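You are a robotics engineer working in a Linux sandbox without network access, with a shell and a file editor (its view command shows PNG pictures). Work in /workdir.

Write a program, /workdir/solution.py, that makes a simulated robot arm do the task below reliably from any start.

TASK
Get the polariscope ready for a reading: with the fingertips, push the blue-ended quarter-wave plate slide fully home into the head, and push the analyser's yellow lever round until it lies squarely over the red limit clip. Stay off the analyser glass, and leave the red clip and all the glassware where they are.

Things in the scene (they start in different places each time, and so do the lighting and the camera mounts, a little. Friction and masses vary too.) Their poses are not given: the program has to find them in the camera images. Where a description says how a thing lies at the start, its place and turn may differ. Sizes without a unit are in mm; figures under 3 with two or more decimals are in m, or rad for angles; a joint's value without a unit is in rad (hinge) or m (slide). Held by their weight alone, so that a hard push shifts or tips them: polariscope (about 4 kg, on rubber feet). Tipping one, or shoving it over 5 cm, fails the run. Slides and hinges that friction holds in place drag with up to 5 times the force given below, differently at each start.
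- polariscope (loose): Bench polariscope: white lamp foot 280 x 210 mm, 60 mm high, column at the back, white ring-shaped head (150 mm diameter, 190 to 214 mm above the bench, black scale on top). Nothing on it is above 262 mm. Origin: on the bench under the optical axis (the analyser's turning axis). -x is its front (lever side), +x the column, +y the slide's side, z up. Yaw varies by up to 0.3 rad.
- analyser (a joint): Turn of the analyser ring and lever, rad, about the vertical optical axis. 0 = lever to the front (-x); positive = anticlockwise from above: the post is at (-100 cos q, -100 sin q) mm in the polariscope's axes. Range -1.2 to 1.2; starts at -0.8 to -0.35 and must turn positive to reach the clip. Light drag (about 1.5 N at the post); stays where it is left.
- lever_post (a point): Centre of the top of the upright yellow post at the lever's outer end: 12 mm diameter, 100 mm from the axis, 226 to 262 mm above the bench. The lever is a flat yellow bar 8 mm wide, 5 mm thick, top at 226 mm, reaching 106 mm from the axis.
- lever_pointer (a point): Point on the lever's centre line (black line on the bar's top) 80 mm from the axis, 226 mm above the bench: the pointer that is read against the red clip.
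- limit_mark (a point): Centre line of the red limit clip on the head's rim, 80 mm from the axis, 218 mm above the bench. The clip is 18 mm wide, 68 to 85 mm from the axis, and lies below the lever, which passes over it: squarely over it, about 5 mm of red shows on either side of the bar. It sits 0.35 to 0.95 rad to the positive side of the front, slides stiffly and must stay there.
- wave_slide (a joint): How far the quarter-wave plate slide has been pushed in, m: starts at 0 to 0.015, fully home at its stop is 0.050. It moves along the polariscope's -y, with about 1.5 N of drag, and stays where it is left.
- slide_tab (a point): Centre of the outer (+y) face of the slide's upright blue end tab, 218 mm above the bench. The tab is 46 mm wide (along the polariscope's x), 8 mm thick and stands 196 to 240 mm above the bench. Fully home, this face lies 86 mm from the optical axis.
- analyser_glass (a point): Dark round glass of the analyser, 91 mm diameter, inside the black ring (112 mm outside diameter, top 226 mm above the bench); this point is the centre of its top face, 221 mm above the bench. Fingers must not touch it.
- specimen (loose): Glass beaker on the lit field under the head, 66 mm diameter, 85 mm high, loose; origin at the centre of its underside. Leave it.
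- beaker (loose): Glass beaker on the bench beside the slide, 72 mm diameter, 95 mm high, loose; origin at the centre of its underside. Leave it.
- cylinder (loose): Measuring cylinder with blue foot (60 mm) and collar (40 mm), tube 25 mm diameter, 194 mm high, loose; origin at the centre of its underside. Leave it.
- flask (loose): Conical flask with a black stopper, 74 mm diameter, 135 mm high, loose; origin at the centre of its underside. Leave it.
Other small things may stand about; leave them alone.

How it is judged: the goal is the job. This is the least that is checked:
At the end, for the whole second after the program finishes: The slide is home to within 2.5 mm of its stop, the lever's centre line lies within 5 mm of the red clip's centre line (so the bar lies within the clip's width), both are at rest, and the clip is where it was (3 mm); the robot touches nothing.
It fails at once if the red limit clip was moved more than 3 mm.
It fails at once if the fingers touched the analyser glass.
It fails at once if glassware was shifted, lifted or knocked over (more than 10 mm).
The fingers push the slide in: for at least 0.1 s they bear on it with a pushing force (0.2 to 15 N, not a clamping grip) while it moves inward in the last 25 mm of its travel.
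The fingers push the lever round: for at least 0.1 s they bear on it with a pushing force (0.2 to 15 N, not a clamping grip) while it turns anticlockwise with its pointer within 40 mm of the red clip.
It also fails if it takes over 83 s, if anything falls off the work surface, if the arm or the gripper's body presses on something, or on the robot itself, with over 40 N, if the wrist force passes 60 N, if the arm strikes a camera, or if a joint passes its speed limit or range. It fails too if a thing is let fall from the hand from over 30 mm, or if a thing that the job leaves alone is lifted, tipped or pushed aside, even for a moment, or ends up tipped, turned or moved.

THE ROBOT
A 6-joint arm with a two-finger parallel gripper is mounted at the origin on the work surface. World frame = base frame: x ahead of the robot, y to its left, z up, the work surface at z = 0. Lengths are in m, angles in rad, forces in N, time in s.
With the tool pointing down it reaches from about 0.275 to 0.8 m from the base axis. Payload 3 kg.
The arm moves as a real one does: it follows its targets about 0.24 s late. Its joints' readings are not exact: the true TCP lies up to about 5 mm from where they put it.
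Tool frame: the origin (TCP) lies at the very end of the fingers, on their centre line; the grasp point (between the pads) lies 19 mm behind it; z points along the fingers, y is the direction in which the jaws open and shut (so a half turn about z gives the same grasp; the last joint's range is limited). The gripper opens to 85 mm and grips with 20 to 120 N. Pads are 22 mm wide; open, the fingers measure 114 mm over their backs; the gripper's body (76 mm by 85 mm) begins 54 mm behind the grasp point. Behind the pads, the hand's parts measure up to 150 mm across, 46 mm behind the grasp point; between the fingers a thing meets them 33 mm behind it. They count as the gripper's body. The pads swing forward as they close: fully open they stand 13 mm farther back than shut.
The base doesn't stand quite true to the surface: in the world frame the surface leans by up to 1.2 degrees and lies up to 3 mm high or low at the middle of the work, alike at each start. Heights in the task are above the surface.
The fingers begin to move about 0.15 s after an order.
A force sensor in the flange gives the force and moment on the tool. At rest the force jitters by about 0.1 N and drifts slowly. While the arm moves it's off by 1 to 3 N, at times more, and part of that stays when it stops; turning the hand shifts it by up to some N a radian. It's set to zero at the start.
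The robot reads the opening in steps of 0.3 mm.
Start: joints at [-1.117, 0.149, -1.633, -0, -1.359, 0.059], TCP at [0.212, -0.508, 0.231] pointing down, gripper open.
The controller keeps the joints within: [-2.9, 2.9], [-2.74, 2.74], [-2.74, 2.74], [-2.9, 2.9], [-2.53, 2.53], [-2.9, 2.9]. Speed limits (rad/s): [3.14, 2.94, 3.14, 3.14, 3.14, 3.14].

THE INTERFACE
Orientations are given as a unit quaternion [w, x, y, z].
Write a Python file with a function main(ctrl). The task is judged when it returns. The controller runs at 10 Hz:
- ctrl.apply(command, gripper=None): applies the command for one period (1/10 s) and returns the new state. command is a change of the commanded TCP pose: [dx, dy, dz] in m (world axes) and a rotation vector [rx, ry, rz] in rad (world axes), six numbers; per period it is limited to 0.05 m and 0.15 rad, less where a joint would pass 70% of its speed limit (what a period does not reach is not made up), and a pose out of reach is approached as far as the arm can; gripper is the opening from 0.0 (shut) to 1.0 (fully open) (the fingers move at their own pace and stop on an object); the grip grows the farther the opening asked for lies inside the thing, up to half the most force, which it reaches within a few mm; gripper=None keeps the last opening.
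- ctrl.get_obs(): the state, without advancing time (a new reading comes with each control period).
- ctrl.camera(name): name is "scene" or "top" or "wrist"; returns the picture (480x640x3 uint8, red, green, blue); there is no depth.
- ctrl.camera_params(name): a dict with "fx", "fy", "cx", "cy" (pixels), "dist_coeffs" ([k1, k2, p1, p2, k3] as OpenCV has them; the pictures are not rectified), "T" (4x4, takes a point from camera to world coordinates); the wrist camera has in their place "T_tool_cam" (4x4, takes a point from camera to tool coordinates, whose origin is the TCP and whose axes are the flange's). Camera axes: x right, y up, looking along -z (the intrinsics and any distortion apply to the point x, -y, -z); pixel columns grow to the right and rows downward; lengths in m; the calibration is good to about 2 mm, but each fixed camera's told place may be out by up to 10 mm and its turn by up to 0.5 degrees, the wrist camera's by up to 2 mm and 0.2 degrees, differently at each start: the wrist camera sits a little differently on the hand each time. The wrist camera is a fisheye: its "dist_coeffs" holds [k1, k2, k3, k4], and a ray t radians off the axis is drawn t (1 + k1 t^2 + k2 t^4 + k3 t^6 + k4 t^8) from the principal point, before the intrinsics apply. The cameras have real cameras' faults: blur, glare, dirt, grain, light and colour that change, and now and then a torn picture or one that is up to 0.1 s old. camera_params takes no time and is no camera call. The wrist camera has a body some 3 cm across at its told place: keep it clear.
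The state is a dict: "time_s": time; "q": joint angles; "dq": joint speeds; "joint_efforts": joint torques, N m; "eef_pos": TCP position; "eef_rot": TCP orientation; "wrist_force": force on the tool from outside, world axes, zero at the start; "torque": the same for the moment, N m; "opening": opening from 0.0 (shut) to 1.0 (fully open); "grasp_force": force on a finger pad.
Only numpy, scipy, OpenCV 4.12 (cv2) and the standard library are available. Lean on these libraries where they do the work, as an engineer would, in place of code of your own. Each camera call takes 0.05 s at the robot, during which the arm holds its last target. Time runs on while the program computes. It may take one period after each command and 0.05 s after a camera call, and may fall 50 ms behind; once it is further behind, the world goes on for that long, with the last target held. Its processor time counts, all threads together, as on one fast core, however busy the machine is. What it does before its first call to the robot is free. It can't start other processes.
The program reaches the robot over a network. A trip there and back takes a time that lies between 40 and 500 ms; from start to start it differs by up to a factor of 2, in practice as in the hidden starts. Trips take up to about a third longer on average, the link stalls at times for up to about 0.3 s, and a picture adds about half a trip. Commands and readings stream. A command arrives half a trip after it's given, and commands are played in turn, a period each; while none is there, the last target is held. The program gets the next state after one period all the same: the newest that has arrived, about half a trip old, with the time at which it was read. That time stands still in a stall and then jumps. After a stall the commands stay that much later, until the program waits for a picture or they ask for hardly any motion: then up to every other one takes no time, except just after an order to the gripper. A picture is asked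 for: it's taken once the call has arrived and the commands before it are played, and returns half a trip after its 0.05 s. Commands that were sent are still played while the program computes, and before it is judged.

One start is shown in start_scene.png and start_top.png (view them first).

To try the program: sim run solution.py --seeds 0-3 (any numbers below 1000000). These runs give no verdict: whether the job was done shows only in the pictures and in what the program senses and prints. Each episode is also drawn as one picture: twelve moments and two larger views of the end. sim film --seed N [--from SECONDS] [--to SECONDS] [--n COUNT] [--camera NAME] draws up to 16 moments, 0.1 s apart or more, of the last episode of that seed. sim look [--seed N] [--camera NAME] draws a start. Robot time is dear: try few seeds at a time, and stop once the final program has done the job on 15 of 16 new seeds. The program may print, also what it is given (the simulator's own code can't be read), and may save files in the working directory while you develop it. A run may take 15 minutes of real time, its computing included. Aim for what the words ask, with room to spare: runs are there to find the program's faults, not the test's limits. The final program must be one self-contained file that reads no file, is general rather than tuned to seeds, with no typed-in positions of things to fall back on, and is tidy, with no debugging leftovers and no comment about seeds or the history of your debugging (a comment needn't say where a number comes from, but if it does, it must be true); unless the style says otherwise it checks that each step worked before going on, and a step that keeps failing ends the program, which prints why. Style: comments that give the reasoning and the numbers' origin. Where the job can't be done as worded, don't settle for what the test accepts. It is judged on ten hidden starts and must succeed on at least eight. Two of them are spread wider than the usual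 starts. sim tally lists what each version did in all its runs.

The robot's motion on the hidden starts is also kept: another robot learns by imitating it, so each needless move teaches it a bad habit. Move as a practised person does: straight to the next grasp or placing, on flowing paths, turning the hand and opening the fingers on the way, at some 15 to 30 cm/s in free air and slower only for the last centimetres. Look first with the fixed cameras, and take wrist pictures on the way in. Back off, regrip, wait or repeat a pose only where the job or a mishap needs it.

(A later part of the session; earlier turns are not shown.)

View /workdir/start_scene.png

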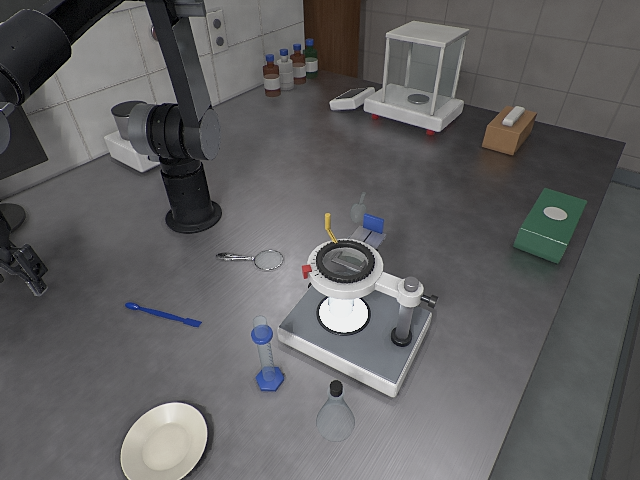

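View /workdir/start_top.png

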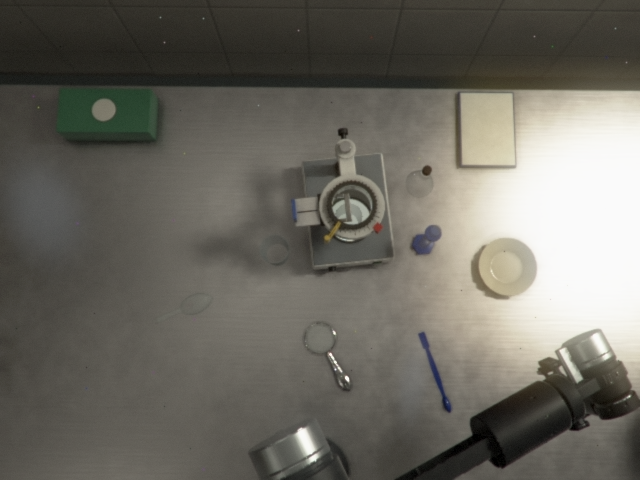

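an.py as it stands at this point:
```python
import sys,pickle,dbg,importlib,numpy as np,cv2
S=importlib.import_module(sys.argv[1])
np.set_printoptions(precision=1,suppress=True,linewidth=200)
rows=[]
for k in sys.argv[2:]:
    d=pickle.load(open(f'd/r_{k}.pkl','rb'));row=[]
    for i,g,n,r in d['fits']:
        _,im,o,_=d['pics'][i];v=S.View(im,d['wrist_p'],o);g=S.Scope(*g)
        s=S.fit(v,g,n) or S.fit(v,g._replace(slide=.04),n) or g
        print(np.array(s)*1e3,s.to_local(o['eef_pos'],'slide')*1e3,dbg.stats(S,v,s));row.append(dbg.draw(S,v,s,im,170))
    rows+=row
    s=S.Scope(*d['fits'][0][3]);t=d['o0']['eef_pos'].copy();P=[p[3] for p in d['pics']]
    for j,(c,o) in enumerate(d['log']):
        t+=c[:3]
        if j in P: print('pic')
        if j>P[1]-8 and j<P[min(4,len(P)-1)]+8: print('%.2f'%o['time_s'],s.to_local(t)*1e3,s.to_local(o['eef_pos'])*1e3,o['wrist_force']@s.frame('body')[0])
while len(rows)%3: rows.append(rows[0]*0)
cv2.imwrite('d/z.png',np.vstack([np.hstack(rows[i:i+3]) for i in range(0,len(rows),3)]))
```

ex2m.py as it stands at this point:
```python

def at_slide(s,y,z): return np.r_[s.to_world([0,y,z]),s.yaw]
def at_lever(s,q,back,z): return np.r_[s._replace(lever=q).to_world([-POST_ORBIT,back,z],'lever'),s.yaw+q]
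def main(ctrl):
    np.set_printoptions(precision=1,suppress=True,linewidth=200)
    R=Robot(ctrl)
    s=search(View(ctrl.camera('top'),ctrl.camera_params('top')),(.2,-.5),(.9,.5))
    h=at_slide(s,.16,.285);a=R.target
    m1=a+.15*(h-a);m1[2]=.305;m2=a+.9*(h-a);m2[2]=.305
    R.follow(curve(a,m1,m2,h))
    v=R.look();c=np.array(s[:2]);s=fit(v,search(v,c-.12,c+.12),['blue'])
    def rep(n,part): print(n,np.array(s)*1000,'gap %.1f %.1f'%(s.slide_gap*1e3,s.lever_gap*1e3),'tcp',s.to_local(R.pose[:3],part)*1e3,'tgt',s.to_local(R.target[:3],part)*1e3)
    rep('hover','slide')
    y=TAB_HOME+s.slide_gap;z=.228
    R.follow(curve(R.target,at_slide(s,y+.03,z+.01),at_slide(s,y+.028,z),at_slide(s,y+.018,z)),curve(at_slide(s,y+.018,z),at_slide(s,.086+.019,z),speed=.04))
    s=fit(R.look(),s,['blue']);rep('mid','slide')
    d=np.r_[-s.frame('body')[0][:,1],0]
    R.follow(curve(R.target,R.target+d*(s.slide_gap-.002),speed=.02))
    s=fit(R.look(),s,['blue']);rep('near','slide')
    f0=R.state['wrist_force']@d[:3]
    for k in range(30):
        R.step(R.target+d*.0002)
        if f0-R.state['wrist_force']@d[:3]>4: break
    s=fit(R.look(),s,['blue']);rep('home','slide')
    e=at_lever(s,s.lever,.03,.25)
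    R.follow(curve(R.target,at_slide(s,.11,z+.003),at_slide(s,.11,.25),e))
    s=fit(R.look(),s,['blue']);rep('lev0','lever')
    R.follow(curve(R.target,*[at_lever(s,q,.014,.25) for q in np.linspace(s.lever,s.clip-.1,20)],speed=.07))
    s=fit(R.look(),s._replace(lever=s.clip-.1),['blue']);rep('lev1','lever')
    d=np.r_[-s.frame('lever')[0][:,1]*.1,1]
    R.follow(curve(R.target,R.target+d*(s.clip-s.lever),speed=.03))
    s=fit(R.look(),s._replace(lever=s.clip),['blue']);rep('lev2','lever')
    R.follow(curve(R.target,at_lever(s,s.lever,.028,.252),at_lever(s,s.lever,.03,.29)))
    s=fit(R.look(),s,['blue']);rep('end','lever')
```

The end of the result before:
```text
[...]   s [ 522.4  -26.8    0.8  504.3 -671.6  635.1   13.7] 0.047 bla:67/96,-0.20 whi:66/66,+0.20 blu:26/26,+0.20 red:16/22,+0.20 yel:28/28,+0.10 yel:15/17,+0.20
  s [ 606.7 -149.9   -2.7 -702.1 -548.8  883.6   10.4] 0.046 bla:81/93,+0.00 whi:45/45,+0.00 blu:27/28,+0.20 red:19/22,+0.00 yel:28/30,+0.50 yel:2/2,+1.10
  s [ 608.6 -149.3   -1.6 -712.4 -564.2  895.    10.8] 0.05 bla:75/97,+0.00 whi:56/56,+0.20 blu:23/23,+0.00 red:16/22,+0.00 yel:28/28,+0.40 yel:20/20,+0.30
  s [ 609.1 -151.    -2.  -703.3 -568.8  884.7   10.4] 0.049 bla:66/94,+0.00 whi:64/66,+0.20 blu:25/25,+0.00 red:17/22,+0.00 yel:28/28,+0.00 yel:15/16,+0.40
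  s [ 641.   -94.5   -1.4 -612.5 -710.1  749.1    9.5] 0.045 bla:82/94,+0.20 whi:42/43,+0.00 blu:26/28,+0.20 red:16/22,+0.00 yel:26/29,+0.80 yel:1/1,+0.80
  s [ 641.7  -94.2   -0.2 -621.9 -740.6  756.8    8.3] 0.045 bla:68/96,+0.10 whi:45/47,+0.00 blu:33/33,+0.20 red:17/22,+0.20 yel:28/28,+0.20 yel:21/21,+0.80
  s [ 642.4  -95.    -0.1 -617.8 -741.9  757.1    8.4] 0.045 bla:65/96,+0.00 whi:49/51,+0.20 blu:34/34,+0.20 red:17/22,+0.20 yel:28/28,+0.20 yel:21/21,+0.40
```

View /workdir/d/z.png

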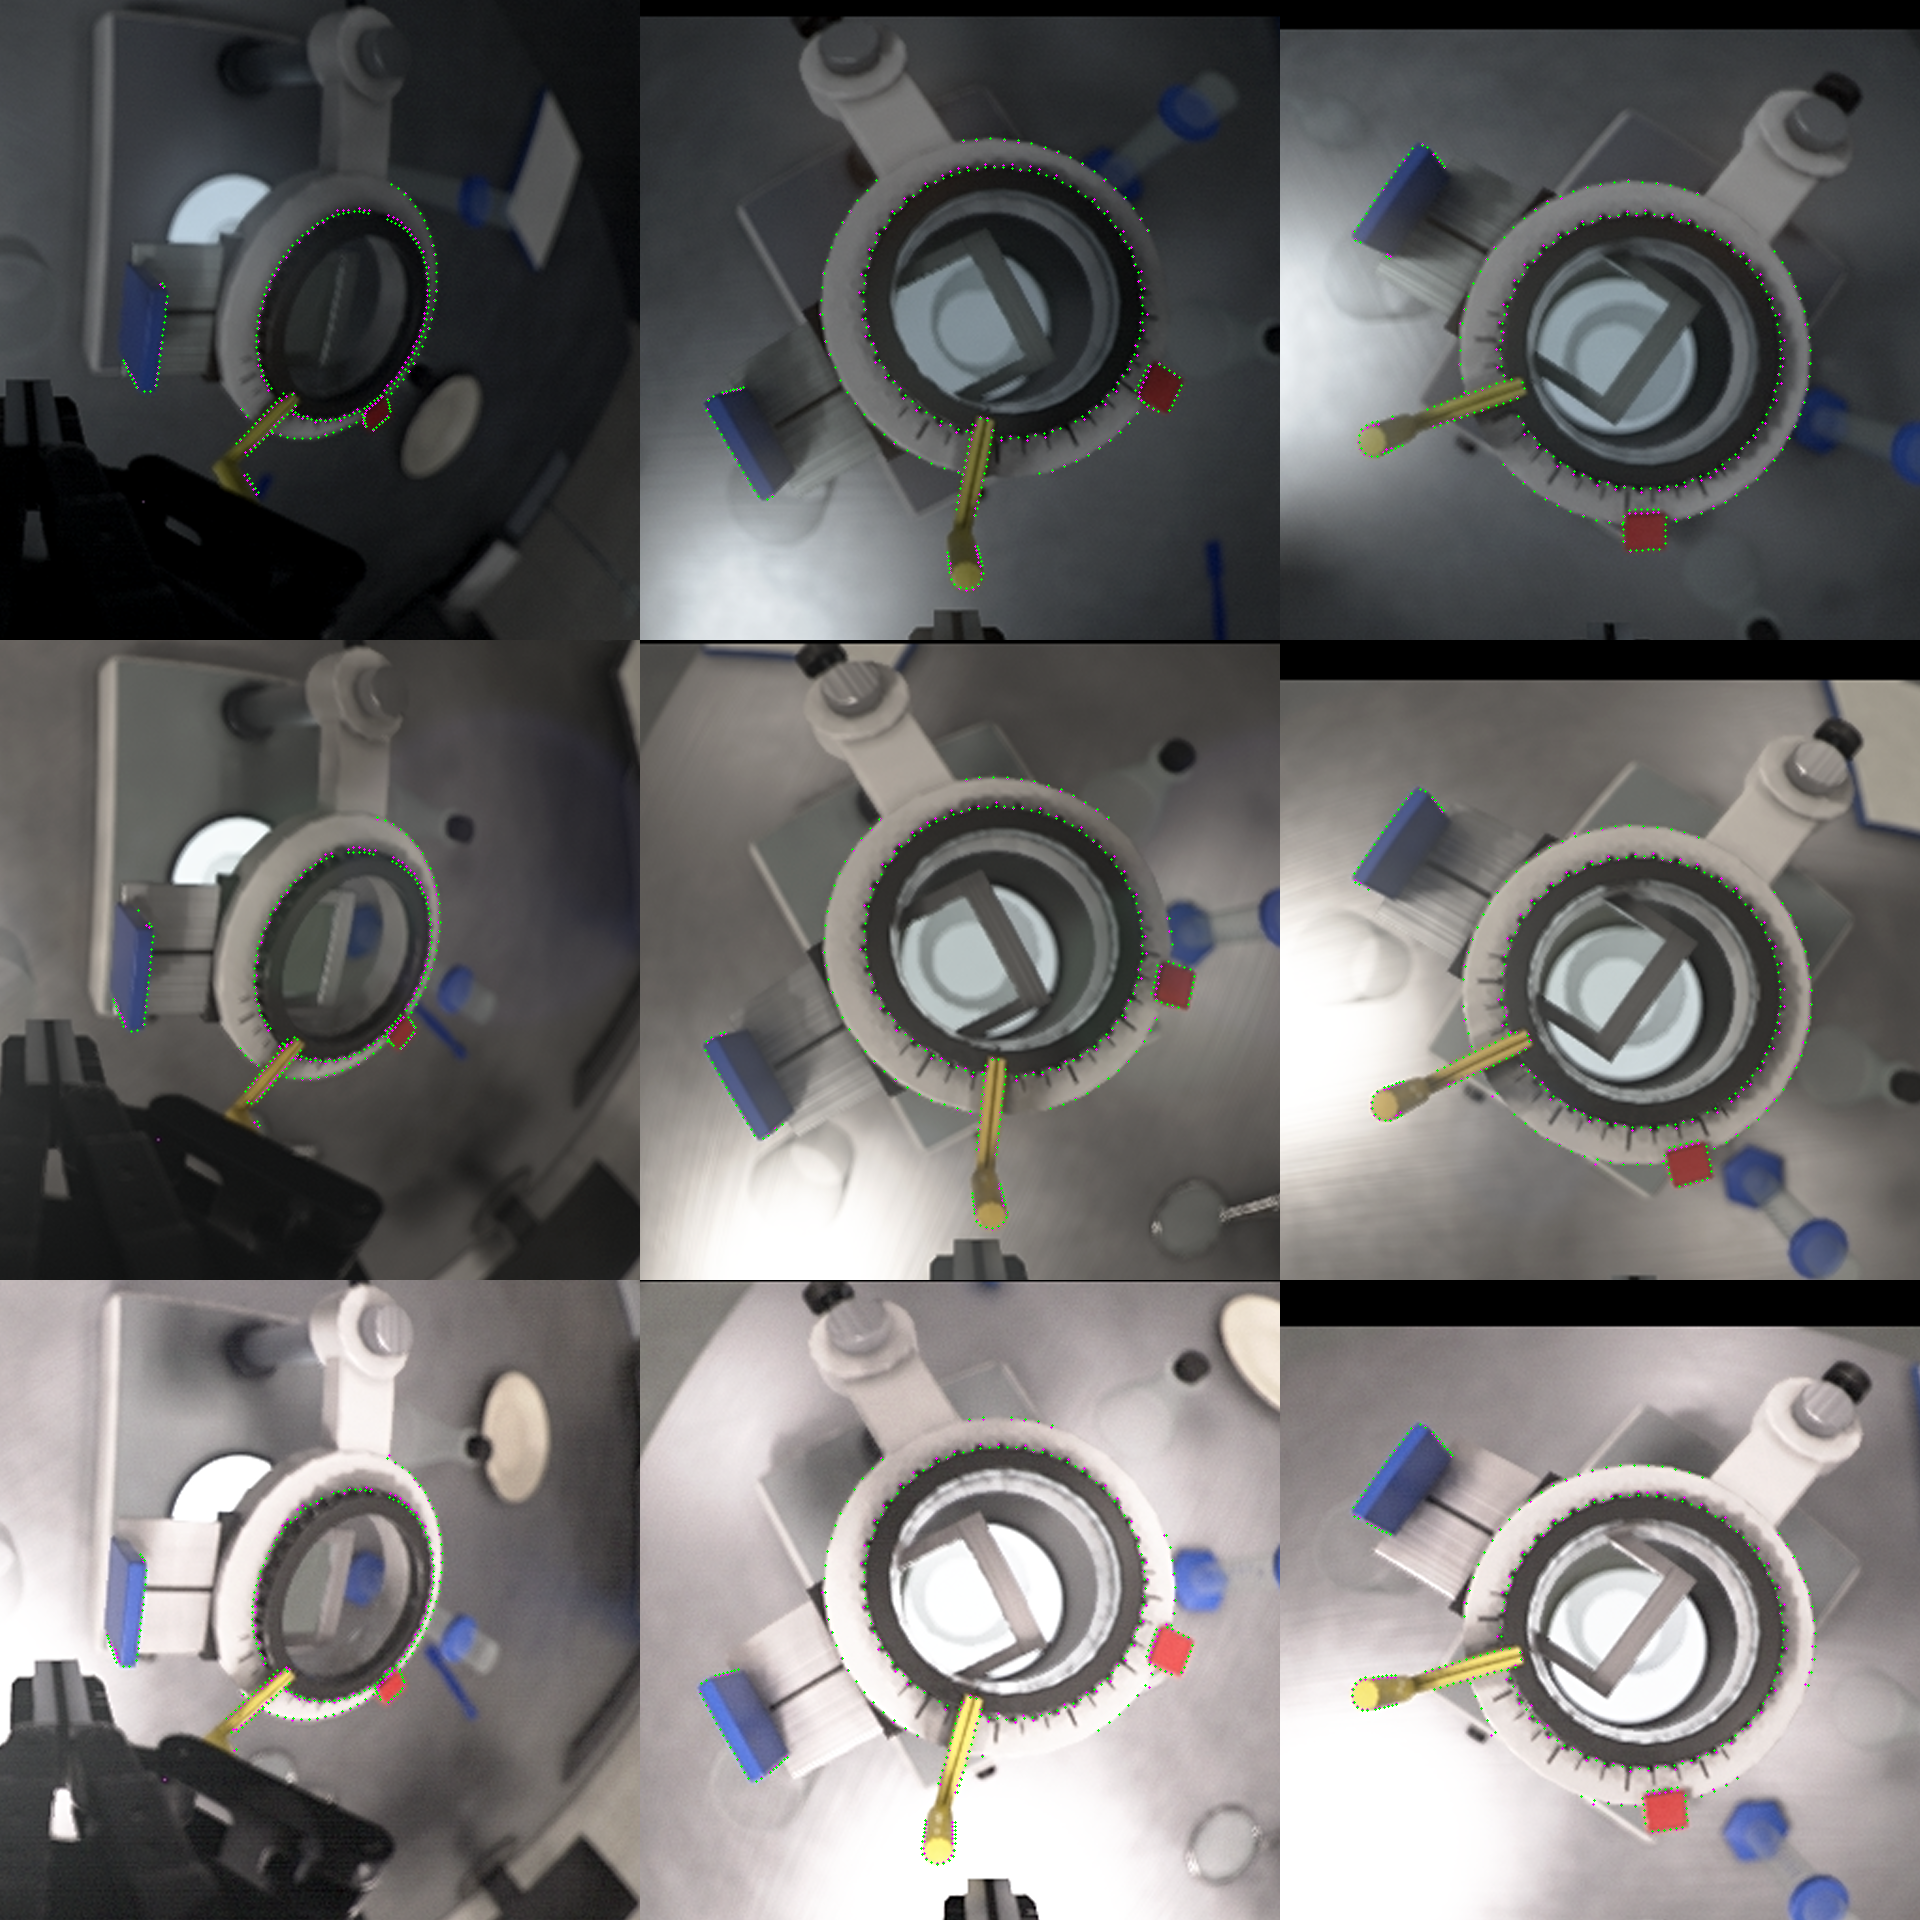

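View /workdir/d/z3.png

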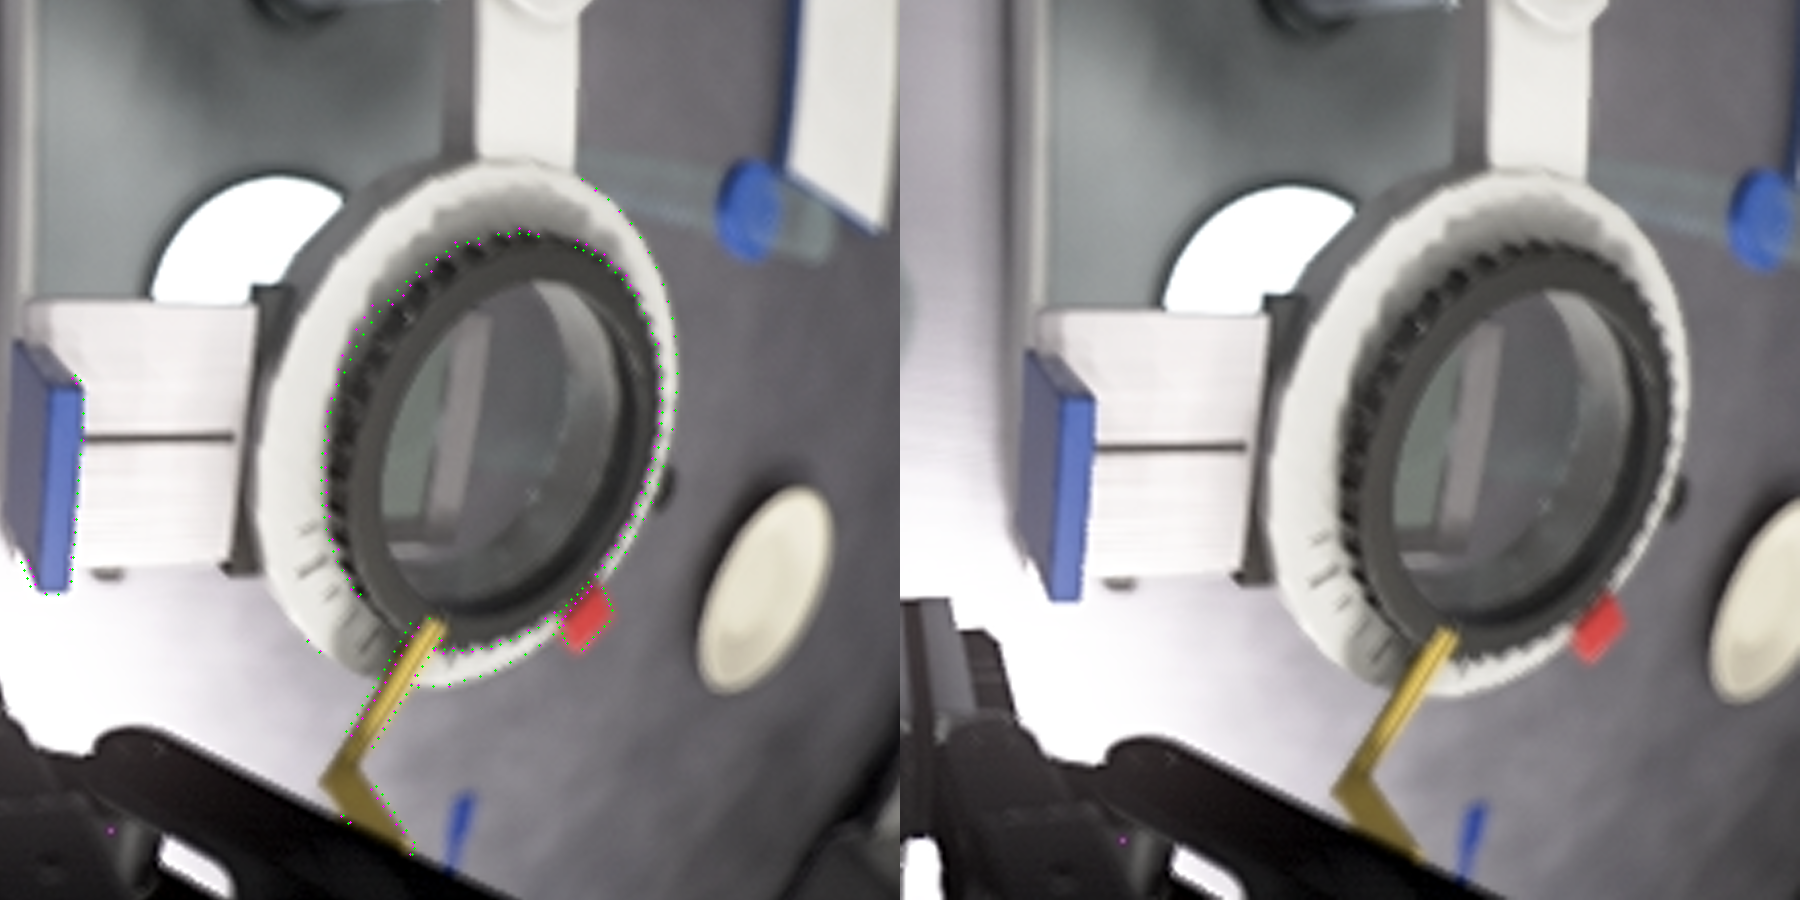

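```bash
cd /workdir; sed -i "s/s=fit(R.look(),s,\['blue'\]);rep('mid'/s=fit(R.look(),s._replace(slide=.044),['blue']);rep('mid'/; s/z=.228/z=.226/; s/.086+.019/.086+.021/; s/at_lever(s,q,.014,.25)/at_lever(s,q,.0205,.247)/; s/at_lever(s,s.lever,.03,.25)/at_lever(s,s.lever,.03,.247)/; s/at_slide(s,.11,/at_slide(s,.112,/g" ex2m.py; cat vis.py mot.py ex2m.py rec.py > ex2.py; sim run ex2.py --seeds 3-4; python3 an.py vis 318125 088454 | awk 'NR<9 || NR>38' | head -150
```

```text
seed 3: ran (19.54 s, 0.05 s of it while the program computed)
  peaks (forces smoothed over 0.04 s; joint_speed as a share of its limit): {'wrist_N': 17.97, 'joint_speed': 0.25}
  printed:
    hover [ 612.5 -195.5   -3.1   67.2 -355.3  518.9    3.5] gap 46.5 69.9 tcp [  3.5 159.8 288.9] tgt [  3.7 160.2 288.1]
    mid [ 612.  -196.4   -2.8   74.2 -355.3  510.6   41.6] gap 8.4 69.3 tcp [ -0.7 151.  222.5] tgt [  1.2 149.6 225.7]
    near [ 612.1 -196.2   -3.    75.9 -355.3  506.1   48.3] gap 1.7 68.9 tcp [ -0.5 151.  222.5] tgt [  1.3 149.7 225.9]
    home [ 612.2 -196.2   -3.1   75.6 -355.3  504.6   49. ] gap 1.0 68.8 tcp [ -0.5 150.9 222.6] tgt [  1.2 148.  226. ]
    lev0 [ 611.9 -194.6   -1.5   56.2 -358.9  527.3   49.7] gap 0.3 70.9 tcp [-99.6  26.3 245.9] tgt [-99.9  26.2 245.4]
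    lev1 [ 613.3 -193.9   -1.7   68.9  382.   519.6   49.7] gap 0.3 11.0 tcp [-103.5   19.4  247.2] tgt [-102.2   17.2  247.2]
    lev2 [ 613.5 -193.9   -1.8   62.3  517.9  524.8   49.7] gap 0.3 0.6 tcp [-103.3   19.4  247.1] tgt [-101.    16.7  247.3]
    end [ 613.3 -193.9   -1.3   51.8  527.8  533.9   50. ] gap 0.0 0.5 tcp [-99.9  29.7 289.9] tgt [-99.9  29.8 289.6]
    id 318125
seed 4: ran (20.33 s)
  peaks (forces smoothed over 0.04 s; joint_speed as a share of its limit): {'wrist_N': 11.3, 'joint_speed': 0.25}
  printed:
    hover [ 622.2   -1.6   -0.9  154.8 -362.7  747.7    2.4] gap 47.6 88.8 tcp [ -5.5 168.4 286.6] tgt [ -5.1 169.  285.9]
    mid [ 621.7   -2.1   -0.8  169.7 -362.7  734.5   43.2] gap 6.8 87.8 tcp [  2.1 150.5 226.3] tgt [  2.2 150.6 225.9]
    near [ 621.8   -1.9   -0.8  175.1 -362.7  726.7   48.5] gap 1.5 87.1 tcp [  2.6 150.7 226.3] tgt [  2.7 150.9 225.9]
    home [ 621.8   -1.7   -0.6  169.2 -362.7  734.1   51. ] gap -1.0 87.7 tcp [  2.  150.3 226.2] tgt [  2.1 149.1 225.7]
    lev0 [ 620.9   -2.8   -1.3  143.9 -368.1  752.5   49.6] gap 0.4 89.7 tcp [-100.    28.2  248.3] tgt [-100.3   28.1  247.7]
    lev1 [622.2  -1.7  -0.7 150.8 611.5 747.9  49.5] gap 0.5 10.9 tcp [-104.1   19.5  246.4] tgt [-102.3   17.2  246.4]
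    lev2 [622.3  -1.6  -0.7 149.2 742.4 745.3  49.7] gap 0.3 0.2 tcp [-103.9   19.5  246.1] tgt [-101.1   16.8  246.3]
    end [622.2  -1.7  -0.5 147.4 743.3 748.1  49.8] gap 0.2 0.4 tcp [-100.    29.7  290. ] tgt [-99.9  29.8 289.8]
    id 088454
seed 3 drawn, picture: /workdir/pics/film_9_3.png
seed 4 drawn, picture: /workdir/pics/film_9_4.png
2 run
[ 612.5 -195.5   -3.1   67.2 -355.3  518.9    3.5] [  3.5 159.8 288.9] bla:92/98,+0.30 whi:45/45,+0.00 blu:31/31,+0.20 red:20/22,+0.20 yel:26/26,+0.50 yel:3/3,+1.00
[ 612.  -196.4   -2.8   74.2 -355.3  510.6   41.6] [ -0.7 151.  222.5] bla:54/74,+0.20 whi:24/24,+0.00 blu:17/17,+0.00 red:15/22,+0.50
[ 612.1 -196.2   -3.    75.9 -355.3  506.1   48.3] [ -0.5 151.  222.5] bla:62/75,+0.20 whi:27/27,+0.00 blu:17/17,+0.00 red:16/22,+0.40
[ 612.2 -196.2   -3.1   75.6 -355.3  504.6   49. ] [ -0.5 150.9 222.6] bla:61/76,+0.20 whi:26/26,+0.00 blu:17/17,+0.00 red:15/21,+0.20
[ 611.9 -194.6   -1.5   56.2 -358.9  527.3   49.7] [-84.1 109.3 245.9] bla:56/92,-0.20 whi:66/66,+0.20 blu:27/28,+0.20 red:16/22,+0.20 yel:24/24,+0.60 yel:15/16,+0.90
[ 613.3 -193.9   -1.7   68.9  382.   519.6   49.7] [-103.3   29.2  247.2] bla:51/72,-0.20 whi:69/69,+0.20 blu:25/29,+0.40 red:15/19,-0.20 yel:24/24,+0.50 yel:12/12,+0.70
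[ 613.5 -193.9   -1.8   62.3  517.9  524.8   49.7] [-99.4  15.4 247.1] bla:49/75,-0.20 whi:68/68,+0.20 blu:26/28,+0.30 red:12/16,+0.00 yel:24/24,+0.40 yel:12/12,+0.80
[ 613.3 -193.9   -1.3   51.8  527.8  533.9   50. ] [-101.2   25.3  289.9] bla:61/76,-0.20 whi:70/70,+0.20 blu:24/31,+0.20 red:15/16,+0.20 yel:24/24,+0.30 yel:20/20,+0.10
6.44 [  0. 107. 226.] [ -2. 114. 223.] [-4.5  6.6  5.3]
pic
7.10 [  0.  105.6 226. ] [ -2.  108.3 222.8] [-5.2  6.8  5.5]
7.20 [  0.  103.8 226. ] [ -1.9 108.4 222.9] [-5.1  6.7  5.4]
7.30 [  0. 102. 226.] [ -2.  108.3 222.9] [-5.   6.7  5.3]
7.40 [  0.  100.6 226. ] [ -2.  108.4 222.8] [-5.   6.6  5.2]
7.50 [  0.  100.6 226. ] [ -2.  108.1 222.8] [-5.   6.5  5.2]
7.60 [  0.  100.6 226. ] [ -1.9 107.4 222.8] [-5.2  6.3  5.3]
7.70 [  0.  100.6 226. ] [ -1.9 106.1 222.7] [-5.3  6.5  5. ]
7.80 [  0.  100.6 226. ] [ -1.9 104.6 222.7] [-5.8  6.1  4.5]
pic
8.45 [  0.  100.4 226. ] [ -1.8 102.  222.6] [-5.9  6.3  4.2]
8.55 [  0.  100.2 226. ] [ -1.8 101.9 222.6] [-5.9  6.1  4.1]
8.65 [  0. 100. 226.] [ -1.8 101.9 222.6] [-5.8  6.2  4.3]
8.75 [  0.1  99.8 226. ] [ -1.8 101.9 222.6] [-5.7  6.2  4.2]
8.84 [  0.1  99.6 226. ] [ -1.8 101.9 222.6] [-6.   6.4  4.1]
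8.95 [  0.1  99.4 226. ] [ -1.8 101.8 222.6] [-6.1  6.4  4.4]
9.05 [  0.1  99.2 226. ] [ -1.8 101.7 222.6] [-5.8  6.7  3.8]
9.15 [  0.1  99.  226. ] [ -1.8 101.5 222.6] [-6.1  7.1  4.5]
9.25 [  0.1  98.8 226. ] [ -1.7 101.5 222.6] [-6.9  8.3  4.9]
9.35 [  0.1  98.6 226. ] [ -1.8 101.4 222.6] [-7.5  9.4  5.2]
9.45 [  0.1  98.4 226. ] [ -1.7 101.4 222.6] [-7.9  9.9  5.7]
9.55 [  0.1  98.2 226. ] [ -1.7 101.3 222.7] [-7.7 11.   5.9]
9.65 [  0.1  98.2 226. ] [ -1.8 101.3 222.6] [-7.2 11.7  5.1]
9.75 [  0.1  98.2 226. ] [ -1.7 101.2 222.6] [-7.7 12.7  6.2]
9.84 [  0.1  98.2 226. ] [ -1.7 101.2 222.6] [-8.3 13.7  6.3]
9.95 [  0.1  98.2 226. ] [ -1.8 101.2 222.7] [-6.9 14.1  5.9]
pic
10.61 [ -0.2 100.5 226.6] [ -1.8 101.1 222.6] [-8.  15.5  6.6]
10.71 [ -0.8 106.9 229.8] [ -1.8 101.1 222.7] [-8.3 15.5  6.9]
10.81 [ -1.4 111.2 240.4] [ -1.8 101.1 222.6] [-8.3 15.5  6.7]
10.91 [-14.6 103.3 245.8] [ -1.8 101.1 222.6] [-8.1 15.4  6.7]
11.01 [-33.   92.2 247.4] [ -1.8 101.1 222.6] [-8.1 15.7  6.5]
11.10 [-51.4  81.2 247.7] [ -1.9 101.1 222.7] [-4.8 14.9  5.9]
11.21 [-65.7  72.6 247.6] [ -2.2 101.4 222.8] [ 2.5  6.5 -0.1]
11.31 [-75.9  66.5 247.3] [ -4.7 102.  226. ] [-0.8  0.2 -2.7]
pic
pic
pic
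[ 622.2   -1.6   -0.9  154.8 -362.7  747.7    2.4] [ -5.5 168.4 286.6] bla:77/89,+0.20 whi:37/37,+0.00 blu:22/23,+0.20 red:18/22,+0.20 yel:15/27,+0.40 yel:11/11,+0.80
[ 621.7   -2.1   -0.8  169.7 -362.7  734.5   43.2] [  2.1 150.5 226.3] bla:54/69,+0.20 whi:27/29,+0.00 blu:17/17,+0.00 red:16/22,+0.40
[ 621.8   -1.9   -0.8  175.1 -362.7  726.7   48.5] [  2.6 150.7 226.3] bla:51/71,+0.20 whi:29/30,+0.00 blu:17/17,+0.00 red:15/21,+0.20
[ 621.8   -1.7   -0.6  169.2 -362.7  734.1   51. ] [  2.  150.3 226.2] bla:50/66,+0.20 whi:28/30,+0.00 blu:14/14,+0.00 red:15/21,+0.20
[ 620.9   -2.8   -1.3  143.9 -368.1  752.5   49.6] [-83.2 111.9 248.3] bla:68/95,+0.00 whi:55/56,+0.20 blu:28/31,+0.20 red:16/22,+0.20 yel:25/28,+0.80 yel:16/17,+0.40
[622.2  -1.7  -0.7 150.8 611.5 747.9  49.5] [-96.4   5.7 246.4] bla:64/97,+0.00 whi:56/56,+0.00 blu:31/33,+0.20 red:15/19,+0.00 yel:26/28,+0.80 yel:12/12,+1.00
[622.3  -1.6  -0.7 149.2 742.4 745.3  49.7] [-89.7  -6.3 246.1] bla:62/97,+0.00 whi:54/56,+0.10 blu:31/33,+0.20 red:13/16,+0.00 yel:27/28,+0.60 yel:12/12,+0.70
[622.2  -1.7  -0.5 147.4 743.3 748.1  49.8] [-93.7   4.  290. ] bla:69/97,+0.00 whi:63/63,+0.20 blu:33/33,+0.40 red:15/16,+0.00 yel:27/28,+0.20 yel:19/20,+0.00
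pic
3.51 [-11.1 159.1 288.1] [-80.8  76.6 303.7] [ 2.5 -1.5  1.6]
3.62 [ -6.9 164.4 286.6] [-62.8  99.2 301.8] [ 3.9 -0.4 -0.3]
3.71 [ -5.1 166.6 285.9] [-48.9 116.7 299.6] [ 3.5 -1.   0.9]
3.82 [ -5.1 166.6 285.9] [-35.1 134.5 296.8] [ 3.1 -1.1  0.9]
3.91 [ -5.1 166.6 285.9] [-25.9 146.3 294.4] [ 2.9 -1.1 -1.1]
3.97 [ -5.1 166.6 285.9] [-20.6 152.2 292.8] [ 3.4 -2.  -0.5]
3.97 [ -5.1 166.6 285.9] [-20.6 152.2 292.8] [ 3.4 -2.  -0.5]
pic
4.70 [ -4.9 166.4 283.6] [ -5.3 166.2 286.5] [ 3.7 -1.7  0.1]
4.80 [ -4.2 166.  276.8] [ -5.2 166.3 286.5] [ 3.4 -1.8  0.1]
4.90 [ -3.1 165.3 265.5] [ -5.2 166.3 286.5] [ 3.7 -1.7 -0.1]
5.00 [ -1.5 164.3 249.7] [ -5.  166.4 286.4] [ 3.6 -1.4  0. ]
5.10 [ -0.2 163.1 234.5] [ -4.1 166.5 286. ] [ 3.5 -0.8 -0.1]
5.20 [  0.  157.4 226.6] [ -1.8 166.9 284.3] [ 3.9 -1.5  0.9]
5.30 [  0.  151.2 226. ] [ -1.1 167.  276.1] [ 3.9 -0.8  1. ]
5.40 [  0.  147.4 226. ] [ -1.2 166.9 262.4] [ 3.7 -0.8  0.4]
5.50 [  0.  143.6 226. ] [ -1.  166.9 247.8] [ 3.7 -1.   0.1]
5.60 [  0.  139.8 226. ] [ -0.8 163.8 236.6] [ 3.9 -0.2 -0.4]
5.70 [  0. 136. 226.] [ -0.5 158.1 230.8] [ 4.3 -1.4  0.6]
5.80 [  0.  132.1 226. ] [ -0.1 152.5 228.6] [ 3.8 -1.1  0.2]
5.89 [  0.  128.3 226. ] [  0.1 148.  227.4] [ 3.2 -1.3  0. ]
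6.00 [  0.  124.5 226. ] [  0.2 143.7 226.6] [3.6 1.  1.5]
6.09 [  0.  120.7 226. ] [  0.2 140.  226. ] [4.3 1.2 1.7]
6.20 [  0.  116.9 226. ] [  0.1 135.7 225.4] [4.5 1.5 2.2]
6.30 [ -0. 113. 226.] [  0.  131.7 225. ] [3.5 0.8 2.6]
6.40 [ -0.  109.2 226. ] [ -0.1 127.9 224.6] [4.  0.4 2.4]
6.49 [  0. 107. 226.] [ -0.1 124.3 224.3] [4.2 1.3 2. ]
6.60 [  0. 107. 226.] [ -0.2 120.2 224.2] [ 4.5  1.4 -0.9]
6.70 [  0. 107. 226.] [ -0.3 116.4 224.7] [ 4.3  0.4 -2.5]
6.79 [  0. 107. 226.] [ -0.3 113.  225.4] [ 3.2  1.1 -2.2]
6.90 [  0. 107. 226.] [ -0.2 109.7 226. ] [ 4.2  0.8 -1.8]
pic
7.45 [  0.  105.5 226. ] [ -0.  106.9 226.5] [ 3.6  0.8 -1.8]
7.55 [  0.  103.7 226. ] [ -0.  106.8 226.5] [ 3.8  0.9 -1.9]
7.64 [  0.1 102.2 226. ] [ -0.  106.8 226.5] [ 3.7  1.1 -1.9]
7.75 [  0.1 102.2 226. ] [ -0.  106.7 226.5] [ 3.9  1.1 -2.3]
7.84 [  0.1 102.2 226. ] [ -0.1 106.1 226.5] [ 4.1  1.2 -2.2]
7.94 [  0.1 102.2 226. ] [ -0.  104.9 226.4] [ 3.4  1.9 -1.8]
8.05 [  0.1 102.2 226. ] [ -0.  103.4 226.5] [ 3.5  1.4 -2.1]
pic
8.59 [  0.1 102.  226. ] [  0.  102.1 226.5] [ 3.3  1.6 -2.1]
8.69 [  0.1 101.8 226. ] [  0.  102.  226.5] [ 3.5  1.7 -2. ]
8.79 [  0.1 101.6 226. ] [ -0.  102.  226.4] [ 3.2  1.5 -2. ]
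8.89 [  0.1 101.4 226. ] [ -0.  102.  226.5] [ 2.9  1.7 -1.9]
8.99 [  0.1 101.2 226. ] [  0.  102.  226.5] [ 3.2  1.7 -2. ]
9.08 [  0.1 101.  226. ] [ -0.  101.8 226.5] [ 3.3  1.6 -1.7]
9.19 [  0.1 100.8 226. ] [  0.  101.6 226.5] [ 3.   1.4 -1.7]
9.29 [  0.1 100.6 226. ] [ -0.  101.4 226.5] [ 3.   1.4 -1.6]
9.38 [  0.1 100.4 226. ] [ -0.  101.2 226.5] [ 2.9  1.4 -1.5]
9.48 [  0.1 100.2 226. ] [ -0.  101.  226.5] [ 3.   1.2 -1.3]
9.59 [  0.1 100.  226. ] [ -0.  100.8 226.4] [ 2.6  1.1 -1.4]
9.69 [  0.1  99.8 226. ] [  0.  100.6 226.5] [ 3.3  1.  -1.4]
9.78 [  0.1  99.6 226. ] [  0.  100.4 226.5] [ 3.1  0.9 -1.6]
9.89 [  0.1  99.4 226. ] [ -0.  100.2 226.5] [ 3.   0.8 -1.4]
9.98 [  0.1  99.2 226. ] [ -0.  100.  226.5] [ 3.3  0.5 -1.5]
10.09 [  0.1  99.  226. ] [  0.   99.8 226.5] [ 3.   0.9 -1.5]
10.19 [  0.1  98.8 226. ] [  0.   99.6 226.5] [ 2.7  2.2 -1.5]
10.29 [  0.1  98.6 226. ] [  0.   99.6 226.5] [ 2.4  3.1 -1.2]
10.39 [  0.1  98.4 226. ] [  0.   99.5 226.5] [ 2.6  4.1 -1.1]
10.49 [  0.1  98.2 226. ] [  0.   99.5 226.5] [ 2.3  4.9 -0.6]
10.59 [  0.1  98.  226. ] [  0.   99.4 226.5] [ 2.   6.1 -0.4]
10.69 [  0.1  98.  226. ] [  0.   99.4 226.5] [ 2.   6.9 -0.2]
10.79 [  0.1  98.  226. ] [  0.   99.4 226.5] [ 1.8  7.8 -0.2]
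10.88 [  0.1  98.  226. ] [  0.   99.3 226.5] [1.5 8.6 0.3]
10.99 [  0.1  98.  226. ] [  0.   99.3 226.5] [1.7 9.7 0.5]
pic
11.53 [ -0.2 100.3 226.6] [  0.   99.3 226.5] [ 1.5 10.1  0.4]
11.63 [ -1.3 106.7 229.6] [  0.   99.3 226.5] [ 1.4 10.   0.5]
11.73 [ -2.1 111.9 239.8] [  0.1  99.3 226.5] [1.7 9.9 0.6]
11.83 [-14.7 104.3 245.9] [  0.   99.3 226.5] [1.7 9.8 0.5]
11.93 [-33.1  93.2 247.6] [  0.   99.3 226.6] [ 1.6  9.8 -0.8]
12.03 [-51.5  82.1 248. ] [  0.1  99.3 227.4] [ 3.4  5.8 -6.4]
12.13 [-65.8  73.4 247.8] [ -1.4 100.8 231.8] [ 4.  -0.9 -0.8]
12.23 [-76.   67.3 247.6] [ -6.5 100.9 241.3] [ 4.4 -0.8 -0.3]
pic
pic
pic
```

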